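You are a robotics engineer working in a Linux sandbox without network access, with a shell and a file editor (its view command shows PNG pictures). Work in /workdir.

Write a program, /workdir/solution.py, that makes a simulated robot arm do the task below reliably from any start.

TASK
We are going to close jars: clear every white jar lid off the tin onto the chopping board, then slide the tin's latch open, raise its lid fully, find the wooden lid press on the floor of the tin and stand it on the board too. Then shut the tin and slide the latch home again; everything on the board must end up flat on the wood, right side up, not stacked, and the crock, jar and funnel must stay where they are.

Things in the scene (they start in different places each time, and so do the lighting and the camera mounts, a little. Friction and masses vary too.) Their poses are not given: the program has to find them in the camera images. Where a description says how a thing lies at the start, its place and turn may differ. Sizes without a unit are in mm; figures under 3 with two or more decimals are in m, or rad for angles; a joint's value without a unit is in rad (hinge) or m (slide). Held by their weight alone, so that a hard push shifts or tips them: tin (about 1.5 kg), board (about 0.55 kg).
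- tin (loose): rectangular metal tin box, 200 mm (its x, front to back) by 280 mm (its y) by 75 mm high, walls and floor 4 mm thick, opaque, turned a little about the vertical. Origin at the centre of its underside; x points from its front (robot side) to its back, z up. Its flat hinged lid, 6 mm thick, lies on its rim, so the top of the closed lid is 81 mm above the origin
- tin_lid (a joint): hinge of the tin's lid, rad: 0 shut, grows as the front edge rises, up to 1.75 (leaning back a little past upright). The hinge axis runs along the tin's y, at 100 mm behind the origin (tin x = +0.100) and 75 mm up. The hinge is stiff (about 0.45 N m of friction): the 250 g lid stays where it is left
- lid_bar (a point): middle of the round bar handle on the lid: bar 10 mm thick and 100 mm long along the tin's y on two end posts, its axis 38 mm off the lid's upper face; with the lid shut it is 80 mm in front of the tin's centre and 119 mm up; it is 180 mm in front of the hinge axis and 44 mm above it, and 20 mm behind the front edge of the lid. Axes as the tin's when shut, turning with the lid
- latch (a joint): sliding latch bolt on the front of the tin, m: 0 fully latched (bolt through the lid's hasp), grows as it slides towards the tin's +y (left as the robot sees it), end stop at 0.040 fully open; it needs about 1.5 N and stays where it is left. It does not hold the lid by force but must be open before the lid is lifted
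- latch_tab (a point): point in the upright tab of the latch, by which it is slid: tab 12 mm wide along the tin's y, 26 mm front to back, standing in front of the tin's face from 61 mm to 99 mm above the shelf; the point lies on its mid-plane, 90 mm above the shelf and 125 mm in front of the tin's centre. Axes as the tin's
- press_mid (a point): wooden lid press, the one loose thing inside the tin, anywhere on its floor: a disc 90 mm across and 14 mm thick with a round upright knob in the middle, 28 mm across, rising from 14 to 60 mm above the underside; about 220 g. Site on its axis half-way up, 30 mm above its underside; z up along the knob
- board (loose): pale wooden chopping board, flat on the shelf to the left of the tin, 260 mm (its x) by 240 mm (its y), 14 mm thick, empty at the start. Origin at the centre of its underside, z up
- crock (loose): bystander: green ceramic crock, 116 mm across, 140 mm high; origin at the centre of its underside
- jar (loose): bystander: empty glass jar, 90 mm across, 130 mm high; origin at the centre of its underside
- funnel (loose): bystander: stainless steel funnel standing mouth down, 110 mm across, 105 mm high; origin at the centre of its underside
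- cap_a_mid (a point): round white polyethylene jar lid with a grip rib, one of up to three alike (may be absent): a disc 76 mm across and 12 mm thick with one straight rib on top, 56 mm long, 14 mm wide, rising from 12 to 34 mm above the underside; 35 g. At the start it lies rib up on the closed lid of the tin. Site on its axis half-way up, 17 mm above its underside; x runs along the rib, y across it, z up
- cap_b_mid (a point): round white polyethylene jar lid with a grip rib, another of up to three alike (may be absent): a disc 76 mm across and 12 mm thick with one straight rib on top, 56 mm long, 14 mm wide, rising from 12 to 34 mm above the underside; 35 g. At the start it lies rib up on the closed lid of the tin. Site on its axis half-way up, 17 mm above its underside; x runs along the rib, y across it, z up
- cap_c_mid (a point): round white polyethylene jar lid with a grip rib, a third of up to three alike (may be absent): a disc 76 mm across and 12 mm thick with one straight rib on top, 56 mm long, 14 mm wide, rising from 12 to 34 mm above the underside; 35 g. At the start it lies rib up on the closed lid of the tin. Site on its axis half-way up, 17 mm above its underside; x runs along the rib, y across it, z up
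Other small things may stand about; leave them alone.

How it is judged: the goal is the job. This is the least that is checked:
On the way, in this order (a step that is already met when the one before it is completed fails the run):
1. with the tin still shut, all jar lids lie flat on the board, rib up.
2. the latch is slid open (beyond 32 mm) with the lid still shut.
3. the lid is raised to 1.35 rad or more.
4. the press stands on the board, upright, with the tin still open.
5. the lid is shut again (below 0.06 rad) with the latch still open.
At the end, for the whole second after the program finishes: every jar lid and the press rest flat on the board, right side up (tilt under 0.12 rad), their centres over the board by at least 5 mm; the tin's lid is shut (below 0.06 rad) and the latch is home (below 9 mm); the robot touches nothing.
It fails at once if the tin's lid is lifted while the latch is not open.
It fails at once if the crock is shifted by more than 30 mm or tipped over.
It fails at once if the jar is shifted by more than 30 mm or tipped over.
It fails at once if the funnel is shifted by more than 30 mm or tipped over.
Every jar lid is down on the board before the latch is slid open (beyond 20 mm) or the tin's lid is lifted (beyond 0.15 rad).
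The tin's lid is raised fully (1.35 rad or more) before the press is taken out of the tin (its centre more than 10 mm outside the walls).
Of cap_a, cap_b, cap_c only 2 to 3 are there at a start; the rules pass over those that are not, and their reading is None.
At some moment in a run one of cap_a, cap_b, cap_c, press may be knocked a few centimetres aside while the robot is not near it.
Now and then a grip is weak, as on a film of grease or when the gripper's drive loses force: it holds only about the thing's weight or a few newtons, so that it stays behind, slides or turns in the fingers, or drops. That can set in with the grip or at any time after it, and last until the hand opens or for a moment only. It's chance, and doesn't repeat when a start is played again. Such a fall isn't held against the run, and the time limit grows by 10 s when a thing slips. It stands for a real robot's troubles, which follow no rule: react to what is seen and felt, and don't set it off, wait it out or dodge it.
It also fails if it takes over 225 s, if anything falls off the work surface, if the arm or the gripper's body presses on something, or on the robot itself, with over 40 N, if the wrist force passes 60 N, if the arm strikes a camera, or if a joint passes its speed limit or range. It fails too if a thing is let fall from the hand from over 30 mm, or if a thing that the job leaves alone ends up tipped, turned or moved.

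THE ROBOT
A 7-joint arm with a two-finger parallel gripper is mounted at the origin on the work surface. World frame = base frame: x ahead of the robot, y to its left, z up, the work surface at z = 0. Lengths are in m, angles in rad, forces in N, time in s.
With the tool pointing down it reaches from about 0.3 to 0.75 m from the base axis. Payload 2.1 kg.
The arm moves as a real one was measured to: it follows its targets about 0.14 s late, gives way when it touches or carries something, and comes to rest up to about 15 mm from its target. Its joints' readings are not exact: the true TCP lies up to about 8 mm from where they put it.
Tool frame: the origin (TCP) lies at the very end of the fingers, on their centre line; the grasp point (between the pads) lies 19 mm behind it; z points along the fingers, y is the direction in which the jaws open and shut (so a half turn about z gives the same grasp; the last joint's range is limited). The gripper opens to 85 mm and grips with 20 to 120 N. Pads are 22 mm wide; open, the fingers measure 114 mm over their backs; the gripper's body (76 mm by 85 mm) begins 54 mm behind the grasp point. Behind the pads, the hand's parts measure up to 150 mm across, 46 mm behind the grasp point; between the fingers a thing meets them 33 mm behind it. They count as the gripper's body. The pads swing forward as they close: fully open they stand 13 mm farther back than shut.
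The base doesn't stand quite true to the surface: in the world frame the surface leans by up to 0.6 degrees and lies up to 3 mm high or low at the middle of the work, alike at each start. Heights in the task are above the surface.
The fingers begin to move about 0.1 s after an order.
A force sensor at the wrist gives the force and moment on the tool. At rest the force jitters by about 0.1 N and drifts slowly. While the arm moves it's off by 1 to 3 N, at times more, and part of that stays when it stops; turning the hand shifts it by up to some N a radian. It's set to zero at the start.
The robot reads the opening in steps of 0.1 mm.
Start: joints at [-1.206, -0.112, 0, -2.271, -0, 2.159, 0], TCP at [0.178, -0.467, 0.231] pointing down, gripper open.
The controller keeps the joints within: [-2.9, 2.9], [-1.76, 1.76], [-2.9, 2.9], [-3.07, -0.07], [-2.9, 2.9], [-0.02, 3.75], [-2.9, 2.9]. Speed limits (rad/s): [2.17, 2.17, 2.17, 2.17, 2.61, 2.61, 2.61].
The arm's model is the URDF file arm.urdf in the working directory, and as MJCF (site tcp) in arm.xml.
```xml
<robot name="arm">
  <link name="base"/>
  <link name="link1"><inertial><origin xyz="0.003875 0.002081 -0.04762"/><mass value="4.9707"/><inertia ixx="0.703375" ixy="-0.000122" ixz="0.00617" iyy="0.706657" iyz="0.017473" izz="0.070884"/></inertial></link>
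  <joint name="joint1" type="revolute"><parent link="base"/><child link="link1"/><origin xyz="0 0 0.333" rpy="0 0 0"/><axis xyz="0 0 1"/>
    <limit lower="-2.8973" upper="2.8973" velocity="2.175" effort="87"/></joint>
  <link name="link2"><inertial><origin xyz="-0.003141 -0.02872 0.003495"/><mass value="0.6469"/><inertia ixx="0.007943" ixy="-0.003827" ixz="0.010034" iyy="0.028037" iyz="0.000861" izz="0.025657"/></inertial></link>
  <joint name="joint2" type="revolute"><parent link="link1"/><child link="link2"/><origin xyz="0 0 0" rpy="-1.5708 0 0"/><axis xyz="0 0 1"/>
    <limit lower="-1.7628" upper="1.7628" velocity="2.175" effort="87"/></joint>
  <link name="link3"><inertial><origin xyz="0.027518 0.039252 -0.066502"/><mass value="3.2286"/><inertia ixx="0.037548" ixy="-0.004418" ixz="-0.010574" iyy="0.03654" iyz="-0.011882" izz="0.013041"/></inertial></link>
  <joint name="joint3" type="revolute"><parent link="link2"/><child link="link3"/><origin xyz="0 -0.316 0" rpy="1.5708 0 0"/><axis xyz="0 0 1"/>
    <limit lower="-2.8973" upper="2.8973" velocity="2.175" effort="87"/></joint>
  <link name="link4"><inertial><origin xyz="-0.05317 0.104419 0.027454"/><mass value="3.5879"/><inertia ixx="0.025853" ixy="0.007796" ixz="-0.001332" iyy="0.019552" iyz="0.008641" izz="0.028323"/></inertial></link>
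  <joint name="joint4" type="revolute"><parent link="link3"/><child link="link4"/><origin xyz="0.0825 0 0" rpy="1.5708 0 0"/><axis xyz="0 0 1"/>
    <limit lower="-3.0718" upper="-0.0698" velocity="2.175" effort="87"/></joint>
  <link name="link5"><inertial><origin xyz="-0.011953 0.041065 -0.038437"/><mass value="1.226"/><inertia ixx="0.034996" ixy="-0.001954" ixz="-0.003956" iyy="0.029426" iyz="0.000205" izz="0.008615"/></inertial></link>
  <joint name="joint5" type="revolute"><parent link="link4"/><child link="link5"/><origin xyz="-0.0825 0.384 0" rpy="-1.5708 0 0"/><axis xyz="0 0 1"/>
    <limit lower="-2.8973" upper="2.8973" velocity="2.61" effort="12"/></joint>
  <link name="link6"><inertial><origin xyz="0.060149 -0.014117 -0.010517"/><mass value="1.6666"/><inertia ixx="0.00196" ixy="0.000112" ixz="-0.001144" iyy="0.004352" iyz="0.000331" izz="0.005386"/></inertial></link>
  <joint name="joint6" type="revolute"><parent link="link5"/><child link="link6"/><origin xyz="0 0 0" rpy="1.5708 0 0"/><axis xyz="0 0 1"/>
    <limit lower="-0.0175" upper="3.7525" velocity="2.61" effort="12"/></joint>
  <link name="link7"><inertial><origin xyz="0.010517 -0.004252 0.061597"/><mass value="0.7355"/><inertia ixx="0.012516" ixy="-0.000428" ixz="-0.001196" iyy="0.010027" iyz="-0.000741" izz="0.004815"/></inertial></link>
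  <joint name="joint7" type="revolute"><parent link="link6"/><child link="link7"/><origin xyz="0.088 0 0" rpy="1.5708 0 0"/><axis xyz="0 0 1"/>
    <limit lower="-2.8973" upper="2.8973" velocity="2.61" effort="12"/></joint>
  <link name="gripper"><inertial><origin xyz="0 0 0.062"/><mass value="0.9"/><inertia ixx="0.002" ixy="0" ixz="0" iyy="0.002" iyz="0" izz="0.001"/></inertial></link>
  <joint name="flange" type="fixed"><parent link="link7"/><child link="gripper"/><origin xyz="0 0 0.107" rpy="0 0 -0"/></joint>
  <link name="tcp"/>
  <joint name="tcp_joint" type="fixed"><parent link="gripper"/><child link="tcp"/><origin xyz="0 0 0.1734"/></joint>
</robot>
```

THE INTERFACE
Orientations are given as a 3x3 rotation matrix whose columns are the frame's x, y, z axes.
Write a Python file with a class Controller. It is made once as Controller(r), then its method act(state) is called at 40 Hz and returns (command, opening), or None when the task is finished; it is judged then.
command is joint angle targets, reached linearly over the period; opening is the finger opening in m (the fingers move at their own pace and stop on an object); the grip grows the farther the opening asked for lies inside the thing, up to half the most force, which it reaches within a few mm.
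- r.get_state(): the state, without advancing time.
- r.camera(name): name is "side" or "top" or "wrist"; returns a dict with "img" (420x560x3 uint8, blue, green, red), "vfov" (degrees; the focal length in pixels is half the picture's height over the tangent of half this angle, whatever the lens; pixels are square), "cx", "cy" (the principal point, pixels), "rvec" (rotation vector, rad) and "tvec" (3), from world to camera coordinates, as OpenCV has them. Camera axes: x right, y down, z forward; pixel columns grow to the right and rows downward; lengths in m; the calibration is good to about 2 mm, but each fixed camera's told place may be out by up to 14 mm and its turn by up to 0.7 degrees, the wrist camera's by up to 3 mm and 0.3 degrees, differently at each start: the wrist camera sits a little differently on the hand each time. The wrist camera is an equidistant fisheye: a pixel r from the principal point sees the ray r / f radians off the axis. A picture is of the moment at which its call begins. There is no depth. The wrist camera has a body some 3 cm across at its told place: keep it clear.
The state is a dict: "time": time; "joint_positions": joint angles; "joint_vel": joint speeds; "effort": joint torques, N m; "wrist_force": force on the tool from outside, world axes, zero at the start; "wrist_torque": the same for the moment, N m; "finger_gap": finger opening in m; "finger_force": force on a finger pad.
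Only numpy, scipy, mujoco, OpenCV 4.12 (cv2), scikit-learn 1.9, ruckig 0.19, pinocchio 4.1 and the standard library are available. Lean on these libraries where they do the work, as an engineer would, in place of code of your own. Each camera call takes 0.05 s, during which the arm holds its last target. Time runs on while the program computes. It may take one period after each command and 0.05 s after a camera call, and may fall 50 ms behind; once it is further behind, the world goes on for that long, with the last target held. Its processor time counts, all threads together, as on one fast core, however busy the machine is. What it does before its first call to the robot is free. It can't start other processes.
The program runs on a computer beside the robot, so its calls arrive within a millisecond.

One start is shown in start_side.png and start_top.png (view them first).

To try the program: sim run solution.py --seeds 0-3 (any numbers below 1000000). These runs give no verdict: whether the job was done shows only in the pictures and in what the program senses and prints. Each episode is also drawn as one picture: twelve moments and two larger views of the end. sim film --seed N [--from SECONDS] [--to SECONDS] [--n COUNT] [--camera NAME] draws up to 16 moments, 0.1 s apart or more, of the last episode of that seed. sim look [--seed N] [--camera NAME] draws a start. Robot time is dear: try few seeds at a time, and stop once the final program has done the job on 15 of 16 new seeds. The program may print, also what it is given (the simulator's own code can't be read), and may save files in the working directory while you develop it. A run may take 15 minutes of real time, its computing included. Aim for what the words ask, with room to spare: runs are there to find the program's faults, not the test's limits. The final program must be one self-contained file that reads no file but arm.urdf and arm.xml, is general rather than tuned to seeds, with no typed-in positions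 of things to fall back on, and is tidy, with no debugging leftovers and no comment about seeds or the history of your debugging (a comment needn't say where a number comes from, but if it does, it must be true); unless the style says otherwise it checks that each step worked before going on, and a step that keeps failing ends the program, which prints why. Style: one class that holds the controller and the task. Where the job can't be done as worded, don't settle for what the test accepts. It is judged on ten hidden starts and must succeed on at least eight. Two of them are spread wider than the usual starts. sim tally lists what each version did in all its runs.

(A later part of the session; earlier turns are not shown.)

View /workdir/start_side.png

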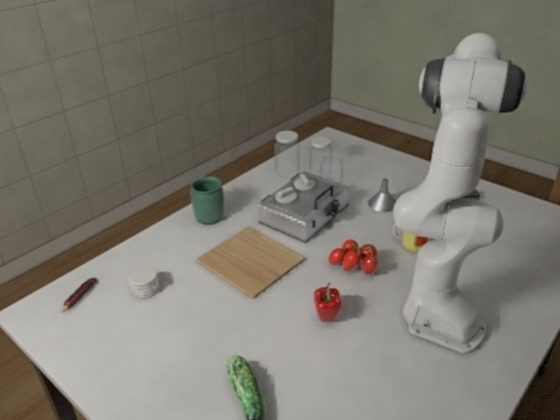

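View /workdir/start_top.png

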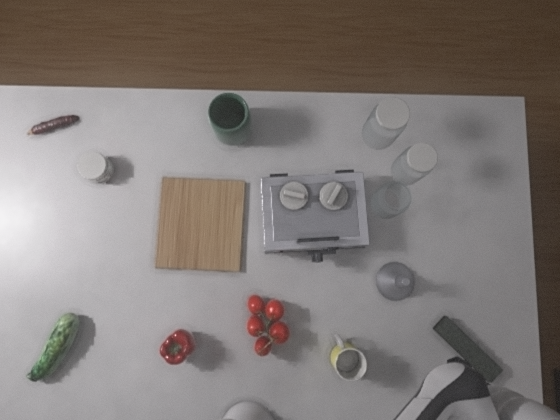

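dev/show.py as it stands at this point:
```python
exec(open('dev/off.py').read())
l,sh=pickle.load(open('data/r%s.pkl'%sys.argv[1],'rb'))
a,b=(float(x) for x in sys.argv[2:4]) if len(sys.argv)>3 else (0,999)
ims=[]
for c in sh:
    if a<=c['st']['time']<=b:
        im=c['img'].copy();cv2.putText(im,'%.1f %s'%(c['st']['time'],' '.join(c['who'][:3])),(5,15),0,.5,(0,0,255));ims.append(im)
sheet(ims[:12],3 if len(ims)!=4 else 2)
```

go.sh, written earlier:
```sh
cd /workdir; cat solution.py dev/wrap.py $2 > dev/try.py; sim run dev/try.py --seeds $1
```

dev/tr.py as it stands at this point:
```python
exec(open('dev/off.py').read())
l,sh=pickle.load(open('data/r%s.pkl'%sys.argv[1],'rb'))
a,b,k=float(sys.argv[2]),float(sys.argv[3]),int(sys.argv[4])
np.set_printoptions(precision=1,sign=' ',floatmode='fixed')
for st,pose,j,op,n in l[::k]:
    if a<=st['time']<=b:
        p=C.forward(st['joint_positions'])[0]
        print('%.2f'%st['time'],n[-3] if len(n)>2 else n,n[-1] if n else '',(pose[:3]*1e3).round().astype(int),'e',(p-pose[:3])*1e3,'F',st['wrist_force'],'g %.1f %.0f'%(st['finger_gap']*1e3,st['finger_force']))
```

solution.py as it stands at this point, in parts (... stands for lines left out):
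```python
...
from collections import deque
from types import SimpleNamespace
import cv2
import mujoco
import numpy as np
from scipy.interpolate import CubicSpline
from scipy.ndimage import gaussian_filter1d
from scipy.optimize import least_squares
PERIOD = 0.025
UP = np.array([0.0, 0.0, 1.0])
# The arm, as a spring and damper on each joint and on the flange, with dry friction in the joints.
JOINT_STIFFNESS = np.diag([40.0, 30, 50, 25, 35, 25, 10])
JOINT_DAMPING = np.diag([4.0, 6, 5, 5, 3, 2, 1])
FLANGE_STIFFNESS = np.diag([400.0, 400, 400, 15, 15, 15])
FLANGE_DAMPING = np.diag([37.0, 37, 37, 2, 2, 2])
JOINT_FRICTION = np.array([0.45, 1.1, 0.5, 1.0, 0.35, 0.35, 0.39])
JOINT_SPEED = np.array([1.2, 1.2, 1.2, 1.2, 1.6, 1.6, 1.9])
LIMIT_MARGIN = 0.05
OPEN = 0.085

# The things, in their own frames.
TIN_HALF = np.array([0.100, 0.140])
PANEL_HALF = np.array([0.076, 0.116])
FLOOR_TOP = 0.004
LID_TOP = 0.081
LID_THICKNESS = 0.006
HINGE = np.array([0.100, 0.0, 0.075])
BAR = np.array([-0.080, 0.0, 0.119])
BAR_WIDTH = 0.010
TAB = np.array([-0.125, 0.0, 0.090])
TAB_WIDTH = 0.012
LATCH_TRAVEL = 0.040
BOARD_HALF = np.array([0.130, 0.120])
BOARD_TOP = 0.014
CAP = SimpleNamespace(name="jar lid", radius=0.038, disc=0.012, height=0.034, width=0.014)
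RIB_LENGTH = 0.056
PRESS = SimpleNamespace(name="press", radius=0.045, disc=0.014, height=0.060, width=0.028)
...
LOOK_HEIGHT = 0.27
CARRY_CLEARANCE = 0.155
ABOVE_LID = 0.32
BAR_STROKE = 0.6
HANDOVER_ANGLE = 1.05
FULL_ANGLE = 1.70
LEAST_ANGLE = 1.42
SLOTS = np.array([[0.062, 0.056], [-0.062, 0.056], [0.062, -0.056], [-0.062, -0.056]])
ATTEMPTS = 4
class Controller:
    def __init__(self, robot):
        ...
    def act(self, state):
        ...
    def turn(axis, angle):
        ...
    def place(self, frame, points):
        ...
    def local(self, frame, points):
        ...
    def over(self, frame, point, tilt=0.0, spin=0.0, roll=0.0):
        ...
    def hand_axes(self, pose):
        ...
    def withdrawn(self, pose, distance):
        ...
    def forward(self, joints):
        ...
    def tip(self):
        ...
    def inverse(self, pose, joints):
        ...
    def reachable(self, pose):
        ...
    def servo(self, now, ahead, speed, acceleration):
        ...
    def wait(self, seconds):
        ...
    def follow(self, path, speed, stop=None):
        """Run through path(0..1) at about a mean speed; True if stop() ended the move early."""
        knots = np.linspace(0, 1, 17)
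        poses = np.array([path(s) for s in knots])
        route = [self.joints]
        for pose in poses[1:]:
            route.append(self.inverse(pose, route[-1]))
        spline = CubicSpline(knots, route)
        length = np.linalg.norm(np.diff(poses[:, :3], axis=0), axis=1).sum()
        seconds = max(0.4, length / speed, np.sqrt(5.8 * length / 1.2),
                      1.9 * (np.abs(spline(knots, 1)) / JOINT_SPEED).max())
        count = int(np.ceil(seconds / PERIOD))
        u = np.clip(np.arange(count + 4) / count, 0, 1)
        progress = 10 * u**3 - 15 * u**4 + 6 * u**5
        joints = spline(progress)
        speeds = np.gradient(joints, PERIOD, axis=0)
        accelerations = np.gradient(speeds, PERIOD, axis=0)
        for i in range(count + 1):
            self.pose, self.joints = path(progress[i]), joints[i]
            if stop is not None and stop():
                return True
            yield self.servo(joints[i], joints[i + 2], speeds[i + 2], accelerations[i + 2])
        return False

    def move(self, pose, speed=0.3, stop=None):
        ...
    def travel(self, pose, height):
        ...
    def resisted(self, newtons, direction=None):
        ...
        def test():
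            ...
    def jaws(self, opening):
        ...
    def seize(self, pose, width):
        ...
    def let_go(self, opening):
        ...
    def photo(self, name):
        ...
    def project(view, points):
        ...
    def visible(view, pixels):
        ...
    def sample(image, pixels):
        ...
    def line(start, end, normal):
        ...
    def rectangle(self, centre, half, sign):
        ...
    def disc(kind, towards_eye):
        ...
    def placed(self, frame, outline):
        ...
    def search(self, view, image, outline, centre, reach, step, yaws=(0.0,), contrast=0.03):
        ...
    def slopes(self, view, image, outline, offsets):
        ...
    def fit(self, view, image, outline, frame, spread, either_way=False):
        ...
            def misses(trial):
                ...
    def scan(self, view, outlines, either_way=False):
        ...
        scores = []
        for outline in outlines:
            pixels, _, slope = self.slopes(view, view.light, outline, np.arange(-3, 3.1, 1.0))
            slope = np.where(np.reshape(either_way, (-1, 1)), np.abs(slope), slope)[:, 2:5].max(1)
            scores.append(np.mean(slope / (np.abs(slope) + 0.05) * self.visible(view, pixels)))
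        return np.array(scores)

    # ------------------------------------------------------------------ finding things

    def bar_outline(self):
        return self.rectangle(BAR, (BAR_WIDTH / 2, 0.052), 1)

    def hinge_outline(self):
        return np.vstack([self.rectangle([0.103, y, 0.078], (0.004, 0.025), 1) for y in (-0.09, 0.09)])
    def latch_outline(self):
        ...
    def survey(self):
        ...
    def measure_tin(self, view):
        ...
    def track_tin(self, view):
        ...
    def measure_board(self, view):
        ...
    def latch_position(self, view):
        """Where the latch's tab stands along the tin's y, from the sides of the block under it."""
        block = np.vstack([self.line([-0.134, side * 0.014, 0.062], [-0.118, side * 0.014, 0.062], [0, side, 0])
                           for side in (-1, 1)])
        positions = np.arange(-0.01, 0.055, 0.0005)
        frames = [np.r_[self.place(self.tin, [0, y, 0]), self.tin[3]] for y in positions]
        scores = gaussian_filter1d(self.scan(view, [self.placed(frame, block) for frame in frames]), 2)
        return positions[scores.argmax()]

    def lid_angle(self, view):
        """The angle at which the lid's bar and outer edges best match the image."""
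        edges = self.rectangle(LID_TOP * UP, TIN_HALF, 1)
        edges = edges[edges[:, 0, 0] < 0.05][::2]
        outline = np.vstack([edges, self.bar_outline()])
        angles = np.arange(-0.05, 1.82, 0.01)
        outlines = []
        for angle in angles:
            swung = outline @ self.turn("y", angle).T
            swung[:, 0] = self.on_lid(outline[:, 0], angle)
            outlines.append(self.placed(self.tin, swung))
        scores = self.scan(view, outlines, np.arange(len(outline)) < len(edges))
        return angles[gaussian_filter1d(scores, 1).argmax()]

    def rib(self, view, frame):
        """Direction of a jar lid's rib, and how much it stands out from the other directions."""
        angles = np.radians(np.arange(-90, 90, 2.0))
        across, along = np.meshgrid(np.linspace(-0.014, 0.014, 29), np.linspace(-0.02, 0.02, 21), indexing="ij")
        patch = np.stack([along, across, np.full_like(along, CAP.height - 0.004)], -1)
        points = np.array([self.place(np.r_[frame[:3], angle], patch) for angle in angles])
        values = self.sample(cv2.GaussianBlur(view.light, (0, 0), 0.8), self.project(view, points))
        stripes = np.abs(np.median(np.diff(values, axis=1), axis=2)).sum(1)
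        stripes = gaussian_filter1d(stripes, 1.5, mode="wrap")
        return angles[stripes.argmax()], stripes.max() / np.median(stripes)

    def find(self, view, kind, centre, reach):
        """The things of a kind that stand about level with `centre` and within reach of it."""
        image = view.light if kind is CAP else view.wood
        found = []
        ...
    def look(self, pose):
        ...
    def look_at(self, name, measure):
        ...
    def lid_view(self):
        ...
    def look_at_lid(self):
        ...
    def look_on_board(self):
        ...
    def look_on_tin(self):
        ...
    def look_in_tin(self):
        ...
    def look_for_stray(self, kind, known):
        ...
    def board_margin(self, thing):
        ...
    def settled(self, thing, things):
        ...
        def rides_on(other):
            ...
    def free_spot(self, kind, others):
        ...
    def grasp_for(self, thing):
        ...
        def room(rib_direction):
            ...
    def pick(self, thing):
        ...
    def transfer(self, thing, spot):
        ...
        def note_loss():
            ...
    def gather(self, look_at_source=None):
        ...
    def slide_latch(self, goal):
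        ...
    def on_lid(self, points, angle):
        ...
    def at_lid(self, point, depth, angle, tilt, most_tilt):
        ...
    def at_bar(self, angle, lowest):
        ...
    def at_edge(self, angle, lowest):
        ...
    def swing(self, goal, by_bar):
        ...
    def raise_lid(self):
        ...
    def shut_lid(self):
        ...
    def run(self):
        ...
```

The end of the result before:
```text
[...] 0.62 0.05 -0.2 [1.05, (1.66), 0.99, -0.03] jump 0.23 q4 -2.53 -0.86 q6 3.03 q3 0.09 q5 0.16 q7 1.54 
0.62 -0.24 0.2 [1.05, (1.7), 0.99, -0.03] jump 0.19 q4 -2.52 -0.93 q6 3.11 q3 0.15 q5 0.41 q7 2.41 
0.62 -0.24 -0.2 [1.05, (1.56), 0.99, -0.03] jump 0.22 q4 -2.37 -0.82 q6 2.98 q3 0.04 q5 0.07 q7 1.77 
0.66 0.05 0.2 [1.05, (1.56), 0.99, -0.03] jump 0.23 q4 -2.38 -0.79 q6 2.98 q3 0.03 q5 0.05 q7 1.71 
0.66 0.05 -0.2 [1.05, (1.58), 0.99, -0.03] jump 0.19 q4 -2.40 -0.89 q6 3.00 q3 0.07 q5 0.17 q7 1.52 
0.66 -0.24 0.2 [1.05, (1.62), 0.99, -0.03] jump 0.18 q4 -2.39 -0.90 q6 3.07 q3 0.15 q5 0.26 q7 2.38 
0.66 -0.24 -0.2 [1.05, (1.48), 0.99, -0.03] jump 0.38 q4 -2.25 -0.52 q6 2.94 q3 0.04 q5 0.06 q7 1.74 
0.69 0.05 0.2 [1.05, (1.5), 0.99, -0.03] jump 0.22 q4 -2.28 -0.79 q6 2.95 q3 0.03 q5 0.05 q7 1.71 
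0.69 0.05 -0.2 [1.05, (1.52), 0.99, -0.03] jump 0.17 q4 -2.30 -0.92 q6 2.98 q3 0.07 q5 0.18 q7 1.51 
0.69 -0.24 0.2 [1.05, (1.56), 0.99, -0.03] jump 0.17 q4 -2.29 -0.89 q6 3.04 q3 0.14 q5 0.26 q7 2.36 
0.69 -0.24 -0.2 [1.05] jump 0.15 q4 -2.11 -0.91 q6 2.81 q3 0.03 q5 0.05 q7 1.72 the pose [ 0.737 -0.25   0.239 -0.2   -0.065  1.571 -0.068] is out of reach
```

```bash
cd /workdir; sh dev/go.sh 0
```

```text
seed 0: ran (99.42 s, 1.38 s of it while the program computed)
  peaks (forces smoothed over 0.04 s; joint_speed as a share of its limit): {'wrist_N': 25.82, 'joint_speed': 0.72}
  printed:
    12.2 The jar lid slipped out of the fingers.
    19.6 The jar lid slipped out of the fingers.
    46.0 latch 0.00150000000000001 [ 0.5622 -0.0036  0.0025 -0.1123]
    54.0 latch 0.04000000000000004 [ 0.5623 -0.003   0.0024 -0.1175]
    65.8 lid 1.0100000000000002 [ 0.5682 -0.0015  0.0024 -0.1173]
    79.3 lid 1.7900000000000003 [ 0.5685 -0.0019  0.0024 -0.115 ]
    97.9 Stopped: the pose [ 0.71  -0.107  0.299 -0.115 -0.219  1.571 -0.031] is out of reach.
    97.9 tag 4605_903 tin [ 0.5685 -0.0014  0.0024 -0.1146] board [0.4982 0.3765 0.0023 0.0372]
seed 0 drawn, picture: /workdir/pics/film_5_0.png
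1 run
```

```bash
cd /workdir; python3 dev/tr.py 4605_903 9 13 6;echo; python3 dev/tr.py 4605_903 17 20 6; echo; python3 dev/tr.py 4605_903 56.5 79 8;python3 dev/show.py 4605_903 60 100
```

View /workdir/m.png

```text
9.03 travel follow [ 589   34  229] e [ 0.5  0.4 -0.6] F [-1.7 -0.5  1.7] g 40.0 0
9.18 travel follow [ 589   55  208] e [ 0.2  0.7  0.6] F [-1.2 -0.0 -0.4] g 40.0 0
9.32 travel follow [ 588   71  193] e [ 0.1 -0.7  0.8] F [-0.0  0.5 -0.5] g 40.0 0
9.47 travel follow [ 588   78  185] e [ 0.1 -0.1  0.2] F [-0.5  0.1 -0.1] g 40.0 0
9.62 transfer wait [ 588   79  184] e [ 0.0  0.8  0.1] F [-0.2  0.2 -0.1] g 40.0 0
9.78 transfer wait [ 588   79  184] e [ 0.1 -0.1  0.2] F [-0.5 -0.2 -0.2] g 40.0 0
9.97 pick follow [ 588   79  184] e [ 0.1 -0.3  0.4] F [-0.7  0.1  1.7] g 40.0 0
10.12 pick follow [ 587   79  169] e [ 0.0  0.2  0.5] F [-0.1  0.7 -0.2] g 40.0 0
10.28 pick follow [ 585   78  148] e [-0.2  0.5 -0.3] F [-1.3 -0.4 -1.7] g 40.0 0
10.43 seize follow [ 585   78  145] e [-0.0  0.2 -0.6] F [-0.0 -0.0  0.1] g 40.0 0
10.57 seize follow [ 585   78  140] e [ 0.3  0.3  0.4] F [-0.4 -0.3  1.7] g 40.0 0
10.72 seize follow [ 585   78  123] e [-0.1  0.2  0.2] F [ 0.2 -0.5  0.5] g 40.0 0
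10.88 seize follow [ 585   78  106] e [-0.1  0.2 -0.1] F [-0.7 -0.4 -0.9] g 40.0 0
11.03 seize follow [ 585   78  100] e [ 0.3  0.2  0.2] F [-0.5  0.1 -0.5] g 40.0 0
11.18 seize wait [ 585   78  100] e [ 0.2  0.2  0.2] F [-0.7 -0.0 -0.5] g 40.0 0
11.32 seize wait [ 585   78  100] e [ 0.3  0.2  0.2] F [-0.6  0.1 -0.3] g 19.2 0
11.47 seize wait [ 585   78  100] e [ 0.4  0.2  0.7] F [-0.5  0.1  0.1] g 12.5 60
11.62 transfer follow [ 585   78  103] e [ 0.7  0.2 -0.2] F [-0.7 -0.3 -1.5] g 12.9 48
11.78 transfer follow [ 585   78  126] e [ 0.5  0.2 -3.1] F [-0.7 -0.9 -0.8] g 14.0 1
11.93 transfer follow [ 585   78  158] e [ 1.5  0.3 -1.8] F [ 0.8 -1.1  1.7] g 0.0 0
12.07 transfer follow [ 585   78  173] e [ 0.3  0.2  0.4] F [-0.6  0.3  0.9] g 0.0 0
12.22 travel follow [ 585   78  174] e [ 0.1  0.2  0.3] F [-0.4  0.1 -0.7] g 0.0 0
12.38 travel follow [ 585   78  183] e [-0.3  0.1 -1.6] F [-0.6  0.3 -0.8] g 0.0 0
12.53 travel follow [ 585   78  190] e [ 0.1  0.1 -0.6] F [-0.3  0.6  0.6] g 0.0 0
12.68 travel follow [ 585   79  190] e [ 0.3 -0.4 -0.3] F [-0.2 -1.3 -0.6] g 0.0 0
12.82 travel follow [ 582   95  195] e [-0.2 -1.1 -0.4] F [-0.6 -2.0 -0.9] g 0.0 0
12.97 travel follow [ 573  135  206] e [ 0.4 -0.3  0.6] F [ 0.5 -2.6  0.9] g 0.0 0

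17.03 travel follow [ 590   79  184] e [ 0.0  0.4  0.2] F [-0.8  0.1 -0.0] g 40.0 0
17.18 transfer wait [ 590   79  184] e [ 0.1  0.4  0.2] F [-0.8  0.1 -0.2] g 40.0 0
17.33 pick follow [ 590   79  184] e [ 0.2 -0.3  0.2] F [-0.6 -0.1 -0.3] g 40.0 0
17.53 pick follow [ 589   79  176] e [ 0.2 -0.0  0.6] F [ 0.1  0.9 -0.1] g 40.0 0
17.68 pick follow [ 588   78  154] e [-0.3  0.3 -0.2] F [-1.9  0.8 -1.3] g 40.0 0
17.83 pick follow [ 587   77  146] e [-0.0  0.2 -0.6] F [-1.2  0.2 -0.5] g 40.0 0
17.98 seize follow [ 587   77  143] e [ 0.2  0.2  0.1] F [-1.2  0.6  1.2] g 40.0 0
18.13 seize follow [ 587   77  129] e [ 0.1  0.1  0.4] F [-1.7 -0.1  0.4] g 40.0 0
18.28 seize follow [ 587   77  111] e [-0.2  0.1 -0.1] F [-0.0 -0.1 -0.7] g 40.0 0
18.43 seize follow [ 587   77  101] e [ 0.3  0.2  0.1] F [-0.9  0.1 -0.5] g 40.0 0
18.58 seize wait [ 587   77  101] e [ 0.3  0.1  0.2] F [-0.6  0.1  0.5] g 40.0 0
18.73 seize wait [ 587   77  101] e [ 0.3  0.1  0.2] F [-0.4  0.2  0.4] g 26.7 0
18.88 seize wait [ 587   77  101] e [ 0.6  0.1  0.9] F [ 0.1  0.3  0.6] g 12.5 60
19.03 transfer follow [ 587   77  101] e [ 0.6  0.1  0.6] F [-0.5  0.1 -0.6] g 12.5 60
19.18 transfer follow [ 587   77  116] e [ 0.4  0.1 -2.5] F [-1.8 -0.2 -1.2] g 14.0 3
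19.33 transfer follow [ 587   77  148] e [ 1.3  0.3 -2.8] F [-1.1 -0.7 -1.1] g 3.9 0
19.48 transfer follow [ 587   77  170] e [ 0.9  0.2 -0.1] F [-1.0 -0.1  1.7] g 0.0 0
19.63 travel follow [ 587   77  173] e [ 0.2  0.1  0.8] F [-0.5  0.3 -0.2] g 0.0 0
19.78 travel follow [ 587   77  180] e [-0.3  0.0 -1.3] F [-0.5  0.1 -0.9] g 0.0 0
19.93 travel follow [ 587   77  189] e [-0.1  0.1 -1.2] F [-0.6 -0.0  0.7] g 0.0 0

56.61 seize wait [ 486    6  108] e [-0.4  0.1  0.3] F [-1.9 -4.9 -0.2] g 18.8 0
56.81 seize wait [ 486    6  108] e [-1.2  0.2 -0.3] F [-4.4 -4.7  2.0] g 7.7 59
57.01 raise_lid follow [ 486    6  109] e [-1.4  0.2 -0.9] F [-1.5 -4.1 -4.7] g 7.7 58
57.21 raise_lid follow [ 488    6  115] e [-2.1  0.3 -3.5] F [-3.9 -4.6 -4.4] g 7.7 59
57.41 raise_lid follow [ 492    6  131] e [-2.7  0.4 -3.8] F [-4.2 -5.9 -3.4] g 7.7 59
57.61 raise_lid follow [ 500    5  151] e [-3.5  0.4 -3.7] F [-5.3 -6.2 -3.3] g 7.7 59
57.81 raise_lid follow [ 510    4  171] e [-4.0  0.4 -3.1] F [-5.4 -5.9 -0.5] g 7.7 59
58.01 raise_lid follow [ 519    3  185] e [-4.0  0.4 -2.5] F [-3.9 -4.4 -1.0] g 7.7 59
58.21 raise_lid follow [ 524    2  191] e [-3.2  0.5 -2.5] F [-5.0 -5.4 -1.1] g 7.7 59
58.41 raise_lid wait [ 525    2  192] e [-3.1  0.5 -2.4] F [-4.9 -5.1 -1.4] g 7.7 59
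58.61 let_go wait [ 525    2  192] e [-3.1  0.5 -2.4] F [-5.1 -5.2 -1.4] g 7.7 59
58.81 let_go wait [ 525    2  192] e [-0.7  0.7 -0.4] F [-2.1 -4.8  1.2] g 25.8 0
59.01 seize follow [ 525    2  192] e [ 0.5  0.8  0.3] F [-2.4 -4.6  0.9] g 25.9 0
59.21 seize follow [ 526    2  192] e [ 1.9  0.3 -2.3] F [-1.7 -4.4  0.3] g 25.9 0
59.41 seize follow [ 527    2  192] e [ 1.5 -0.8 -0.5] F [-1.7 -4.7  1.1] g 25.9 0
59.61 seize follow [ 530    1  193] e [ 0.5 -1.4  0.2] F [-2.5 -6.0  0.6] g 25.9 0
59.81 seize follow [ 532    1  193] e [ 0.2  1.2 -1.6] F [-3.7 -4.7 -0.8] g 25.9 0
60.01 seize follow [ 534    1  193] e [ 0.0 -0.5 -0.8] F [-2.2 -4.5 -0.7] g 25.9 0
60.21 seize follow [ 535    1  193] e [-0.7 -1.1 -0.2] F [-2.3 -4.3 -0.5] g 25.9 0
60.41 seize wait [ 535    1  193] e [-0.6 -0.2 -0.4] F [-2.1 -4.7 -0.6] g 25.9 0
60.61 seize wait [ 535    1  193] e [-0.6 -0.2 -0.4] F [-7.6 -4.3  1.6] g 12.8 3
60.81 raise_lid follow [ 535    1  193] e [-1.1 -0.1 -0.9] F [-1.9 -5.0 -1.4] g 7.7 58
61.01 raise_lid follow [ 536    1  195] e [-2.7 -0.0 -2.4] F [-0.3 -4.8 -5.7] g 7.7 58
61.21 raise_lid follow [ 542    0  200] e [-4.4  0.2 -3.8] F [-3.1 -4.6 -5.3] g 7.7 59
61.41 raise_lid follow [552  -1 209] e [-4.7  0.3 -3.3] F [-5.1 -6.1 -3.0] g 7.7 59
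61.61 raise_lid follow [566  -3 220] e [-5.0  0.3 -2.6] F [-4.8 -4.8 -3.2] g 7.7 59
61.81 raise_lid follow [582  -5 230] e [-5.0  0.4 -1.8] F [-4.4 -5.2 -2.9] g 7.7 59
62.01 raise_lid follow [596  -6 237] e [-5.0  0.3 -1.2] F [-4.2 -3.9 -2.6] g 7.7 59
62.21 raise_lid follow [606  -7 240] e [-4.9  0.4 -0.9] F [-3.8 -4.1 -1.7] g 7.7 59
62.41 raise_lid follow [610  -8 241] e [-4.7  0.3 -0.7] F [-4.5 -4.0 -1.9] g 7.7 59
62.61 raise_lid wait [610  -8 241] e [-4.6  0.4 -0.7] F [-4.3 -4.0 -2.3] g 7.7 59
62.81 let_go wait [610  -8 241] e [-4.6  0.3 -0.7] F [-4.4 -3.9 -2.6] g 7.7 59
63.01 let_go wait [610  -8 241] e [-1.8 -0.6  2.4] F [-2.4 -4.8  0.4] g 25.9 0
63.21 swing follow [610  -8 250] e [-0.7 -0.6  0.7] F [-2.6 -4.3 -2.2] g 25.9 0
63.41 swing follow [612 -10 281] e [ 0.7 -1.2 -1.3] F [-2.0 -5.0  1.1] g 25.9 0
63.61 look_at_lid follow [612 -11 286] e [ 0.6 -0.2  0.7] F [-2.1 -5.0 -0.3] g 25.9 0
63.81 look_at_lid follow [609 -10 288] e [-0.3 -0.7  0.6] F [-1.4 -4.7 -1.1] g 25.9 0
64.01 look_at_lid follow [598  -5 293] e [-0.2 -1.8  0.6] F [-2.8 -5.5  0.1] g 25.9 0
64.21 look_at_lid follow [ 576    2  302] e [ 0.2  2.8  0.5] F [-2.0 -4.6  0.4] g 25.9 0
64.41 look_at_lid follow [ 546   13  315] e [ 0.1  1.0  0.3] F [-2.2 -4.7 -0.2] g 25.9 0
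64.61 look_at_lid follow [ 513   25  330] e [-0.2 -0.0 -0.1] F [-2.6 -4.6  0.6] g 25.9 0
64.81 look_at_lid follow [ 481   36  343] e [-0.3  0.2 -0.7] F [-1.9 -5.4  0.9] g 25.9 0
65.01 look_at_lid follow [ 457   45  354] e [-0.2 -0.6 -1.1] F [-3.2 -4.6 -0.3] g 25.9 0
65.21 look_at_lid follow [ 443   50  360] e [-0.4 -0.4 -1.2] F [-3.0 -4.8  0.1] g 25.9 0
65.41 look_at_lid follow [ 438   52  362] e [-0.6 -0.5 -0.8] F [-2.3 -4.8 -0.6] g 25.9 0
65.61 swing wait [ 438   52  362] e [-0.4 -0.5 -0.6] F [-2.1 -5.0 -0.3] g 25.9 0
65.81 swing wait [ 438   52  362] e [-0.4 -0.3 -0.5] F [-1.9 -4.9 -0.2] g 25.9 0
66.16 swing follow [ 442   46  358] e [-1.0  3.6  0.6] F [-2.6 -3.0  0.9] g 31.9 0
66.36 swing follow [ 467   11  336] e [-1.5  3.1  0.9] F [-2.1 -2.6 -0.3] g 32.1 0
66.56 swing follow [505 -41 302] e [ 0.8  0.2  0.7] F [-1.7 -6.0 -1.5] g 32.1 0
66.76 swing follow [533 -79 278] e [-0.2  1.0  0.5] F [-2.1 -6.2 -2.1] g 32.1 0
66.96 swing follow [539 -88 272] e [-1.8 -0.7  0.3] F [-1.9 -4.1 -0.8] g 32.1 0
67.16 seize follow [542 -88 268] e [-1.0 -0.8  0.3] F [-1.9 -4.1  0.3] g 32.1 0
67.36 seize follow [553 -90 250] e [ 0.3 -0.5 -0.2] F [-1.9 -4.9 -0.9] g 32.1 0
67.56 seize follow [564 -92 232] e [-0.0  0.0  0.2] F [-1.9 -5.0 -1.0] g 32.1 0
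67.76 seize wait [565 -92 230] e [-0.4  0.2  0.1] F [-2.0 -5.1 -0.8] g 32.1 0
67.96 seize wait [565 -92 230] e [-0.4 -0.0  0.1] F [-1.9 -5.2 -0.7] g 14.9 0
68.16 seize wait [565 -92 230] e [-0.3 -0.0  0.2] F [-2.9 -4.6  0.4] g 4.8 63
68.36 raise_lid follow [565 -92 230] e [-0.4  0.0  0.2] F [-2.9 -4.5  0.2] g 4.8 63
68.56 raise_lid follow [566 -93 230] e [-1.2  0.1 -0.3] F [-3.5 -4.5 -1.1] g 4.8 63
68.76 raise_lid follow [568 -93 231] e [-1.3  0.1 -0.4] F [-3.4 -4.1 -0.6] g 4.8 63
68.96 raise_lid follow [572 -93 233] e [-1.1  0.1 -0.5] F [-4.6 -3.7 -0.4] g 4.8 63
69.16 raise_lid follow [577 -94 236] e [-1.1  0.1 -0.6] F [-3.9 -3.4 -0.2] g 4.8 63
69.36 raise_lid follow [583 -95 239] e [-1.2  0.2 -0.7] F [-4.8 -3.3 -1.0] g 4.8 63
69.56 raise_lid follow [592 -96 243] e [-1.2  0.3 -0.9] F [-4.4 -3.8 -0.5] g 4.8 63
69.76 raise_lid follow [602 -97 247] e [-1.2  0.5 -1.1] F [-4.0 -4.6  0.3] g 4.8 63
69.96 raise_lid follow [613 -98 250] e [-1.3  0.6 -1.3] F [-3.2 -3.9 -0.7] g 4.8 63
70.16 raise_lid follow [624 -99 252] e [-1.4  0.8 -1.5] F [-3.6 -3.6 -1.2] g 4.8 63
70.36 raise_lid follow [ 636 -101  254] e [-1.5  0.9 -1.8] F [-5.1 -4.2 -1.1] g 4.8 63
70.56 raise_lid follow [ 647 -102  255] e [-1.5  1.1 -2.1] F [-3.4 -3.9 -1.8] g 4.8 63
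70.76 raise_lid follow [ 657 -103  255] e [-1.6  1.1 -2.3] F [-4.3 -4.0 -1.3] g 4.8 63
70.96 raise_lid follow [ 665 -104  255] e [-1.7  1.3 -2.5] F [-4.3 -4.9 -1.4] g 4.8 63
71.16 raise_lid follow [ 672 -105  255] e [-1.8  1.3 -2.7] F [-4.6 -4.1 -1.9] g 4.8 63
71.36 raise_lid follow [ 677 -106  254] e [-1.9  1.3 -2.9] F [-4.5 -3.1 -1.6] g 4.8 63
71.56 raise_lid follow [ 681 -106  254] e [-1.9  1.3 -3.0] F [-4.7 -4.0 -1.8] g 4.8 63
71.76 raise_lid follow [ 682 -106  254] e [-1.9  1.3 -3.0] F [-4.7 -4.0 -1.8] g 4.8 63
71.96 raise_lid follow [ 683 -106  254] e [-1.9  1.3 -3.1] F [-4.8 -4.0 -2.4] g 4.8 63
72.16 raise_lid wait [ 683 -106  254] e [-1.9  1.3 -3.0] F [-4.8 -4.2 -2.2] g 4.8 63
72.36 let_go wait [ 683 -106  254] e [-1.9  1.3 -3.2] F [-1.7 -5.1 -1.1] g 7.3 0
72.56 let_go wait [ 683 -106  254] e [ 0.5  0.6  0.2] F [-2.1 -4.5  1.1] g 25.9 0
72.76 swing follow [ 683 -106  255] e [ 0.7  0.5 -0.3] F [-2.4 -5.1 -2.0] g 25.9 0
72.96 swing follow [ 686 -106  282] e [ 0.7  0.3 -1.1] F [-2.8 -5.6 -0.8] g 25.9 0
73.16 swing follow [ 689 -106  298] e [ 0.1  1.1  0.6] F [-2.6 -4.5  0.8] g 25.9 0
73.36 look_at_lid follow [ 688 -106  298] e [ 0.2  0.7  0.5] F [-2.4 -5.0  0.1] g 25.9 0
73.56 look_at_lid follow [ 688 -105  298] e [ 0.5  0.5 -0.1] F [-2.5 -5.0  0.5] g 25.9 0
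73.76 look_at_lid follow [ 687 -104  299] e [ 2.0  0.4 -2.2] F [-2.1 -4.5  0.2] g 25.9 0
73.96 look_at_lid follow [ 684 -103  299] e [ 1.0 -0.1 -0.2] F [-2.2 -4.9  0.5] g 25.9 0
74.16 look_at_lid follow [ 680 -100  300] e [ 0.3  0.0  0.5] F [-2.2 -5.0  0.6] g 25.9 0
74.36 look_at_lid follow [674 -96 302] e [ 0.4 -0.2 -1.0] F [-1.9 -5.4 -0.1] g 25.9 0
74.56 look_at_lid follow [667 -91 304] e [ 0.2 -0.4 -0.1] F [-2.0 -4.6  1.5] g 25.9 0
74.76 look_at_lid follow [658 -86 306] e [-0.2 -0.6  0.0] F [-2.5 -4.2  0.1] g 25.9 0
74.96 look_at_lid follow [647 -79 309] e [-0.0 -0.4 -0.6] F [-2.8 -4.8 -0.5] g 25.9 0
75.16 look_at_lid follow [635 -71 312] e [-0.1 -0.3 -0.1] F [-2.5 -4.2 -0.1] g 25.9 0
75.36 look_at_lid follow [622 -62 316] e [-0.3 -0.2 -0.2] F [-2.4 -4.4  0.6] g 25.9 0
75.56 look_at_lid follow [608 -53 319] e [-0.2 -0.2 -0.5] F [-1.5 -4.2 -0.1] g 25.9 0
75.76 look_at_lid follow [593 -43 323] e [-0.2 -0.0 -0.3] F [-2.7 -4.7  0.1] g 25.9 0
75.96 look_at_lid follow [577 -33 327] e [-0.2  0.1 -0.3] F [-1.9 -4.4  0.4] g 25.9 0
76.16 look_at_lid follow [561 -23 332] e [-0.2  0.0 -0.4] F [-1.6 -5.4 -0.7] g 25.9 0
76.36 look_at_lid follow [546 -13 336] e [-0.2 -0.1 -0.4] F [-2.4 -4.4  0.3] g 25.9 0
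76.56 look_at_lid follow [530  -3 340] e [-0.2 -0.2 -0.4] F [-2.5 -4.4 -0.6] g 25.9 0
76.76 look_at_lid follow [ 516    7  343] e [-0.2 -0.2 -0.4] F [-1.8 -5.6 -0.1] g 25.9 0
76.96 look_at_lid follow [ 502   16  347] e [-0.1 -0.2 -0.4] F [-2.2 -4.7 -0.2] g 25.9 0
77.16 look_at_lid follow [ 490   24  350] e [-0.1 -0.2 -0.4] F [-2.8 -4.7 -0.3] g 25.9 0
77.36 look_at_lid follow [ 478   31  353] e [-0.1 -0.2 -0.4] F [-1.8 -4.6  0.8] g 25.9 0
77.56 look_at_lid follow [ 469   37  356] e [-0.1 -0.2 -0.4] F [-2.6 -5.0 -0.1] g 25.9 0
77.76 look_at_lid follow [ 461   42  358] e [-0.2 -0.2 -0.4] F [-2.2 -5.5 -0.1] g 25.9 0
77.96 look_at_lid follow [ 455   46  360] e [-0.2 -0.2 -0.2] F [-1.9 -4.8 -0.3] g 25.9 0
78.16 look_at_lid follow [ 450   49  361] e [-0.2 -0.2 -0.2] F [-2.1 -4.9 -0.2] g 25.9 0
78.36 look_at_lid follow [ 447   52  362] e [-0.2 -0.3 -0.2] F [-2.2 -4.5 -0.0] g 25.9 0
78.56 look_at_lid follow [ 445   53  362] e [-0.1 -0.3 -0.0] F [-1.9 -5.2 -0.1] g 25.9 0
78.76 look_at_lid follow [ 444   53  362] e [ 0.4 -0.3  0.1] F [-2.1 -4.7 -0.4] g 25.9 0
78.96 look_at_lid follow [ 444   53  362] e [ 0.6 -0.2  0.0] F [-2.0 -4.8 -0.3] g 25.9 0
```

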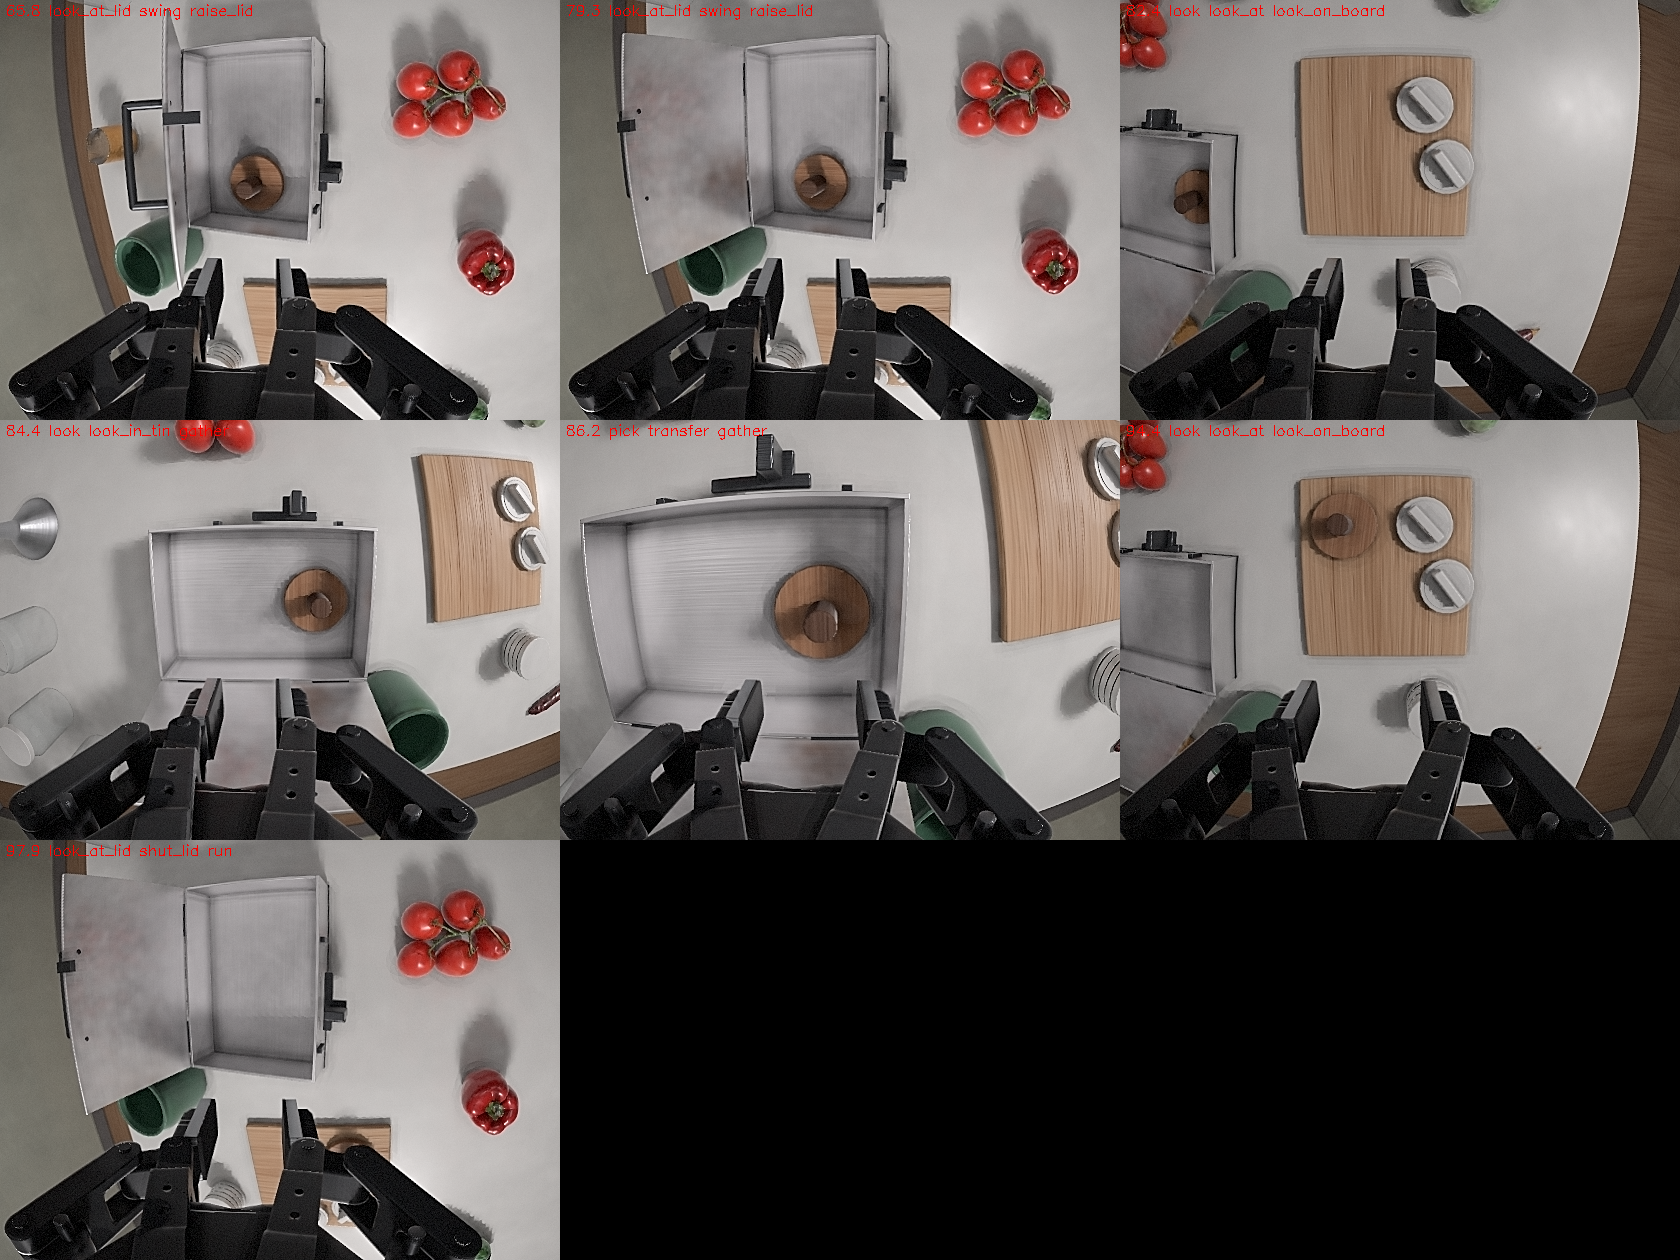

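```bash
cd /workdir; cat > dev/ed.py <<'E'
s=open('solution.py').read()
def rep(a,b):
    global s
    assert s.count(a)>=1,a
    s=s.replace(a,b)
def cut(a,b,new):
    global s
    i=s.index(a);j=s.index(b,i);s=s[:i]+new+s[j:]
def save(): open('solution.py','w').write(s)
E
python3 - <<'E'
exec(open('dev/ed.py').read())
cut("    def lid_angle","    def rib",'''    def lid_angle(self, view):
        """The angle at which the lid's edges, its hasp and, unless hidden, its bar all match the image."""
        front = np.vstack([self.line([-0.1, -0.14, z], [-0.1, 0.14, z], [-1, 0, 0])[::2] for z in (HINGE[2], LID_TOP)])
        sides = np.vstack([self.line([-0.1, y, 0.078], [0.04, y, 0.078], [0, 1, 0])[::2] for y in (-0.14, 0.14)])
        hasp = np.vstack([self.line([-0.104, -0.036 + 0.0065 * side, 0.055], [-0.104, -0.036 + 0.0065 * side, 0.075],
                                    [0, side, 0]) for side in (-1, 1)])
        parts = [front, sides, hasp, self.bar_outline()]
        outline = np.vstack(parts)
        part = np.repeat(np.arange(len(parts)), [len(points) for points in parts])
        angles = np.arange(-0.05, 1.8, 0.01)
        scores = []
        for angle in angles:
            swung = outline @ self.turn("y", angle).T
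            swung[:, 0] = self.on_lid(outline[:, 0], angle)
            match = self.edge_match(view, self.placed(self.tin, swung), part < 2)
            match = np.bincount(part, match) / np.bincount(part)
            sight = self.on_lid(self.local(self.tin, view.eye), -angle) - BAR
            if sight[2] < 1.5 * sight[0]:
                match = match[:3]
            scores.append(match.mean() + match.min())
        self.dbg = angles, gaussian_filter1d(scores, 1)
        return angles[gaussian_filter1d(scores, 1).argmax()]

''')
cut("    def scan","    # ------------------------------------------------------------------ finding",'''    def edge_match(self, view, outline, either_way=False):
        """How well each point of an outline lies on an edge of the image, from -1 to 1."""
        pixels, _, slope = self.slopes(view, view.light, outline, np.arange(-3, 3.1, 1.0))
        slope = np.where(np.reshape(either_way, (-1, 1)), np.abs(slope), slope)[:, 2:5].max(1)
        return slope / (np.abs(slope) + 0.05) * self.visible(view, pixels)

''')
rep("gaussian_filter1d(self.scan(view, [self.placed(frame, block) for frame in frames]), 2)","gaussian_filter1d([self.edge_match(view, self.placed(frame, block)).mean() for frame in frames], 2)")
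rep("if sight[2] < 1.5 * sight[0]:","if sight[2] < 0 and sight[2] < 1.3 * sight[0] * -1 + 0:")
rep("if sight[2] < 0 and sight[2] < 1.3 * sight[0] * -1 + 0:","if sight[2] < 1.3 * sight[0]:")
cut("        seconds = max(0.4","        speeds = np",'''
        def profile(count):
            u = np.clip(np.arange(count + 4) / count, 0, 1)
            return 10 * u**3 - 15 * u**4 + 6 * u**5

        trial = spline(profile(50))
        seconds = max(0.4, length / speed, np.sqrt(5.8 * length / TIP_ACCELERATION),
                      50 * (abs(np.diff(trial, axis=0)) / JOINT_SPEED).max(),
                      50 * np.sqrt(abs(np.diff(trial, 2, axis=0)).max() / JOINT_ACCELERATION))
        count = int(np.ceil(seconds / PERIOD))
        progress = profile(count)
        joints = spline(progress)
''')
rep("LIMIT_MARGIN =","JOINT_ACCELERATION = 6.0\nTIP_ACCELERATION = 1.2\nLIMIT_MARGIN =")
rep("< -0.75","< -0.85")
save()
E
cat > dev/t4.py <<'E'
exec(open('dev/off.py').read())
for tag in sys.argv[1:]:
  l,sh=pickle.load(open('data/r%s.pkl'%tag,'rb'))
  for c in sh:
    if 'look_at_lid' in c['who'][:2]:
        v=view(c);C.tin=c['tin'];C.latch=.04;C.track_tin(v);t=time.time();a=C.lid_angle(v);A,S=C.dbg
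        o=abs(A-a)>.1
        print(tag,'%.1f'%c['st']['time'],C.tin,'%.2f score %.2f second %.2f at %.2f'%(a,S.max(),S[o].max(),A[o][S[o].argmax()]),'%.2f'%(time.time()-t))
  F=np.array([np.linalg.norm(s[0]['wrist_force']) for s in l]);i=F.argmax();print(l[i][0]['time'],F[i],l[i][4])
E
python3 dev/t4.py 4605_ced 4605_903;  python3 dev/tr.py 4605_903 86 94 6
```

```text
4605_ced 49.0 [ 0.5884 -0.0025  0.0023 -0.1168] 0.80 score 1.18 second 0.47 at 0.70 0.07
4605_ced 56.3 [ 0.5616 -0.0021  0.0023 -0.1229] 1.77 score 0.64 second 0.45 at 1.66 0.07
4605_ced 62.1 [ 0.5616 -0.0021  0.0023 -0.1229] 1.68 score 0.52 second 0.43 at 1.79 0.07
4605_ced 72.0 [ 0.5616 -0.0021  0.0023 -0.1229] 1.70 score 0.74 second 0.53 at 1.42 0.07
4605_ced 81.0 [ 0.5616 -0.0021  0.0023 -0.1229] 1.70 score 0.73 second 0.54 at 1.39 0.07
4605_ced 90.0 [ 0.5616 -0.0021  0.0023 -0.1229] 1.70 score 0.74 second 0.55 at 1.39 0.07
4605_ced 99.0 [ 0.5616 -0.0021  0.0023 -0.1229] 1.70 score 0.74 second 0.55 at 1.39 0.07
15.5167 13.268091719634054 ['run', 'clear_caps', 'transfer', 'move', 'follow']
4605_903 65.8 [ 0.5682 -0.0015  0.0024 -0.1173] 1.01 score 0.99 second 0.42 at 0.01 0.07
4605_903 79.3 [ 0.5685 -0.0019  0.0024 -0.115 ] 1.71 score 0.96 second 0.43 at 1.60 0.07
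4605_903 97.9 [ 0.5685 -0.0014  0.0024 -0.1146] 1.71 score 0.98 second 0.46 at 1.60 0.07
40.4083 28.445028369619138 ['run', 'gather', 'transfer', 'move', 'follow']
86.08 transfer wait [ 580   69  170] e [-0.5  0.0  0.9] F [-2.6 -0.8  0.0] g 46.0 0
86.28 pick follow [ 580   69  170] e [-0.6  0.1  0.7] F [-2.5 -0.9  0.2] g 46.0 0
86.43 pick follow [ 580   69  159] e [ 0.4  0.2  0.2] F [-3.4 -0.5  3.6] g 46.0 0
86.58 pick follow [ 580   70  128] e [ 0.4  0.2 -1.3] F [-1.9 -1.0 -0.1] g 46.0 0
86.73 pick follow [ 579   71  100] e [ 0.7  0.0 -0.2] F [-2.4 -0.7 -2.3] g 46.0 0
86.88 pick follow [ 579   71   93] e [ 0.4 -0.1  0.8] F [-2.9 -0.7  0.5] g 46.0 0
87.03 seize follow [ 579   71   90] e [ 0.5  0.0  0.7] F [-3.0 -1.4  1.6] g 46.0 0
87.18 seize follow [ 579   71   77] e [ 0.1  0.1 -0.5] F [-3.1 -0.9  0.3] g 46.0 0
87.33 seize follow [ 579   71   58] e [ 0.2  0.1 -0.3] F [-3.2 -0.2 -0.5] g 46.0 0
87.48 seize follow [ 579   71   48] e [ 0.4  0.1  0.6] F [-3.0 -0.9 -0.2] g 46.0 0
87.63 seize wait [ 579   71   48] e [ 0.3  0.1  0.6] F [-2.8 -1.1  0.1] g 46.0 0
87.78 seize wait [ 579   71   48] e [ 0.3  0.1  0.6] F [-2.7 -0.9  0.1] g 32.7 0
87.93 transfer follow [ 579   71   48] e [ 0.5  0.2  1.0] F [-3.0 -0.9  1.0] g 25.8 59
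88.08 transfer follow [ 579   71   54] e [ 0.2  0.1 -2.4] F [-2.5 -1.5 -4.3] g 25.8 59
88.23 transfer follow [ 579   71   83] e [-0.5  0.0 -6.5] F [-1.2 -1.3 -4.4] g 25.8 59
88.38 transfer follow [ 579   71  129] e [ 1.3  0.3 -2.3] F [-2.0 -1.4 -1.6] g 25.8 59
88.53 transfer follow [ 579   71  171] e [ 0.3  0.2  0.9] F [-4.0  0.0  0.7] g 25.8 59
88.68 transfer follow [ 579   71  192] e [-1.8 -0.1 -1.2] F [-2.5 -1.0 -0.7] g 25.8 59
88.83 transfer follow [ 579   71  194] e [-1.5 -0.0 -1.7] F [-2.6 -1.2 -2.4] g 25.8 59
88.98 transfer follow [ 575   77  194] e [ 0.0  0.7 -0.7] F [-1.8 -2.5 -2.1] g 25.8 59
89.13 transfer follow [ 560  104  194] e [ 0.5  1.3 -0.1] F [-2.6 -3.9 -1.6] g 25.8 59
89.28 transfer follow [ 533  151  194] e [ 0.7  0.5 -0.7] F [-2.0 -2.6 -3.2] g 25.8 59
89.43 transfer follow [ 500  209  194] e [ 0.8 -0.1 -1.0] F [-3.1  0.6 -1.0] g 25.8 59
89.58 transfer follow [ 469  264  194] e [ 0.6 -0.5 -0.5] F [-3.4 -0.1 -1.8] g 25.8 59
89.73 transfer follow [ 448  301  194] e [-0.6 -1.0 -0.3] F [-3.4  1.6 -3.7] g 25.8 59
89.88 transfer follow [ 439  317  194] e [-1.9 -0.9  0.4] F [-3.2 -0.4 -1.7] g 25.8 59
90.03 transfer follow [ 438  318  194] e [-1.8 -0.7  0.7] F [-2.7 -0.9 -2.0] g 25.8 59
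90.18 transfer follow [ 438  318  185] e [-0.8 -0.2  1.8] F [-3.1 -0.8 -0.4] g 25.8 59
90.33 transfer follow [ 438  318  153] e [-0.2  0.3  0.8] F [-3.9 -2.0 -3.0] g 25.8 59
90.48 transfer follow [ 438  318  112] e [ 0.2  0.4 -0.3] F [-4.6 -0.5 -3.3] g 25.8 59
90.63 transfer follow [ 438  318   83] e [ 0.2  0.4  0.5] F [-3.2 -1.2 -3.9] g 25.8 59
90.78 transfer follow [ 438  318   77] e [ 0.1  0.4  1.1] F [-3.1 -1.2 -2.4] g 25.8 59
90.93 gather wait [ 438  318   77] e [ 0.2  0.4  1.1] F [-2.9 -0.8 -2.4] g 25.8 59
91.08 transfer follow [ 438  318   76] e [ 0.1  0.4  1.0] F [-2.5 -1.3 -1.7] g 25.8 59
91.23 transfer follow [ 438  318   71] e [ 0.4  0.6  0.3] F [-2.8 -1.3 -1.6] g 25.8 59
91.38 transfer follow [ 438  318   61] e [ 0.5  0.6  0.1] F [-1.9 -0.6 -2.0] g 25.8 59
91.53 gather wait [ 438  318   56] e [ 1.5  1.2  2.8] F [-3.1 -1.3  1.1] g 25.8 59
91.68 let_go wait [ 438  318   56] e [ 1.5  1.2  2.8] F [-3.2 -1.3  1.1] g 25.8 59
91.83 let_go wait [ 438  318   56] e [ 1.2  1.0  2.5] F [-2.7 -1.0  0.4] g 46.6 0
91.98 let_go wait [ 438  318   56] e [ 1.3  1.0  2.6] F [-2.7 -0.8  0.2] g 49.7 0
92.13 travel follow [ 438  318   57] e [ 1.4  1.1  1.7] F [-2.8 -1.1 -0.5] g 49.7 0
92.28 travel follow [ 438  318   75] e [ 0.8  0.6 -0.7] F [-2.8 -1.2 -0.7] g 49.7 0
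92.43 travel follow [ 438  318  117] e [ 1.2  1.0 -0.1] F [-3.4 -0.5 -3.4] g 49.7 0
92.58 travel follow [ 438  318  177] e [ 1.4  1.3  0.9] F [-3.8 -0.2  1.1] g 49.7 0
92.73 travel follow [ 438  318  240] e [ 0.3  0.4 -0.8] F [-1.9 -0.9  0.3] g 49.7 0
92.88 travel follow [ 438  318  290] e [-0.4 -0.2 -1.3] F [-3.0 -1.3  1.2] g 49.7 0
93.03 travel follow [ 438  318  315] e [-0.9 -0.6  0.2] F [-2.8 -0.3  2.6] g 49.7 0
93.18 travel follow [ 438  318  320] e [-0.8 -0.5  0.5] F [-2.6 -1.2 -0.6] g 49.7 0
93.33 travel follow [ 441  320  320] e [-1.1 -0.8  0.6] F [-3.7 -2.0  0.1] g 49.7 0
93.48 travel follow [ 456  331  320] e [-1.5 -0.6  1.4] F [-3.6 -1.3 -0.0] g 49.7 0
93.63 travel follow [ 483  350  321] e [-1.5  0.1  1.3] F [-2.5 -1.5  0.0] g 49.7 0
93.78 travel follow [ 509  368  322] e [-1.1 -0.2  0.2] F [-1.0 -0.7 -0.2] g 49.7 0
93.93 travel follow [ 522  377  322] e [-0.4 -0.8 -0.3] F [-1.9 -1.0 -0.3] g 49.7 0
```

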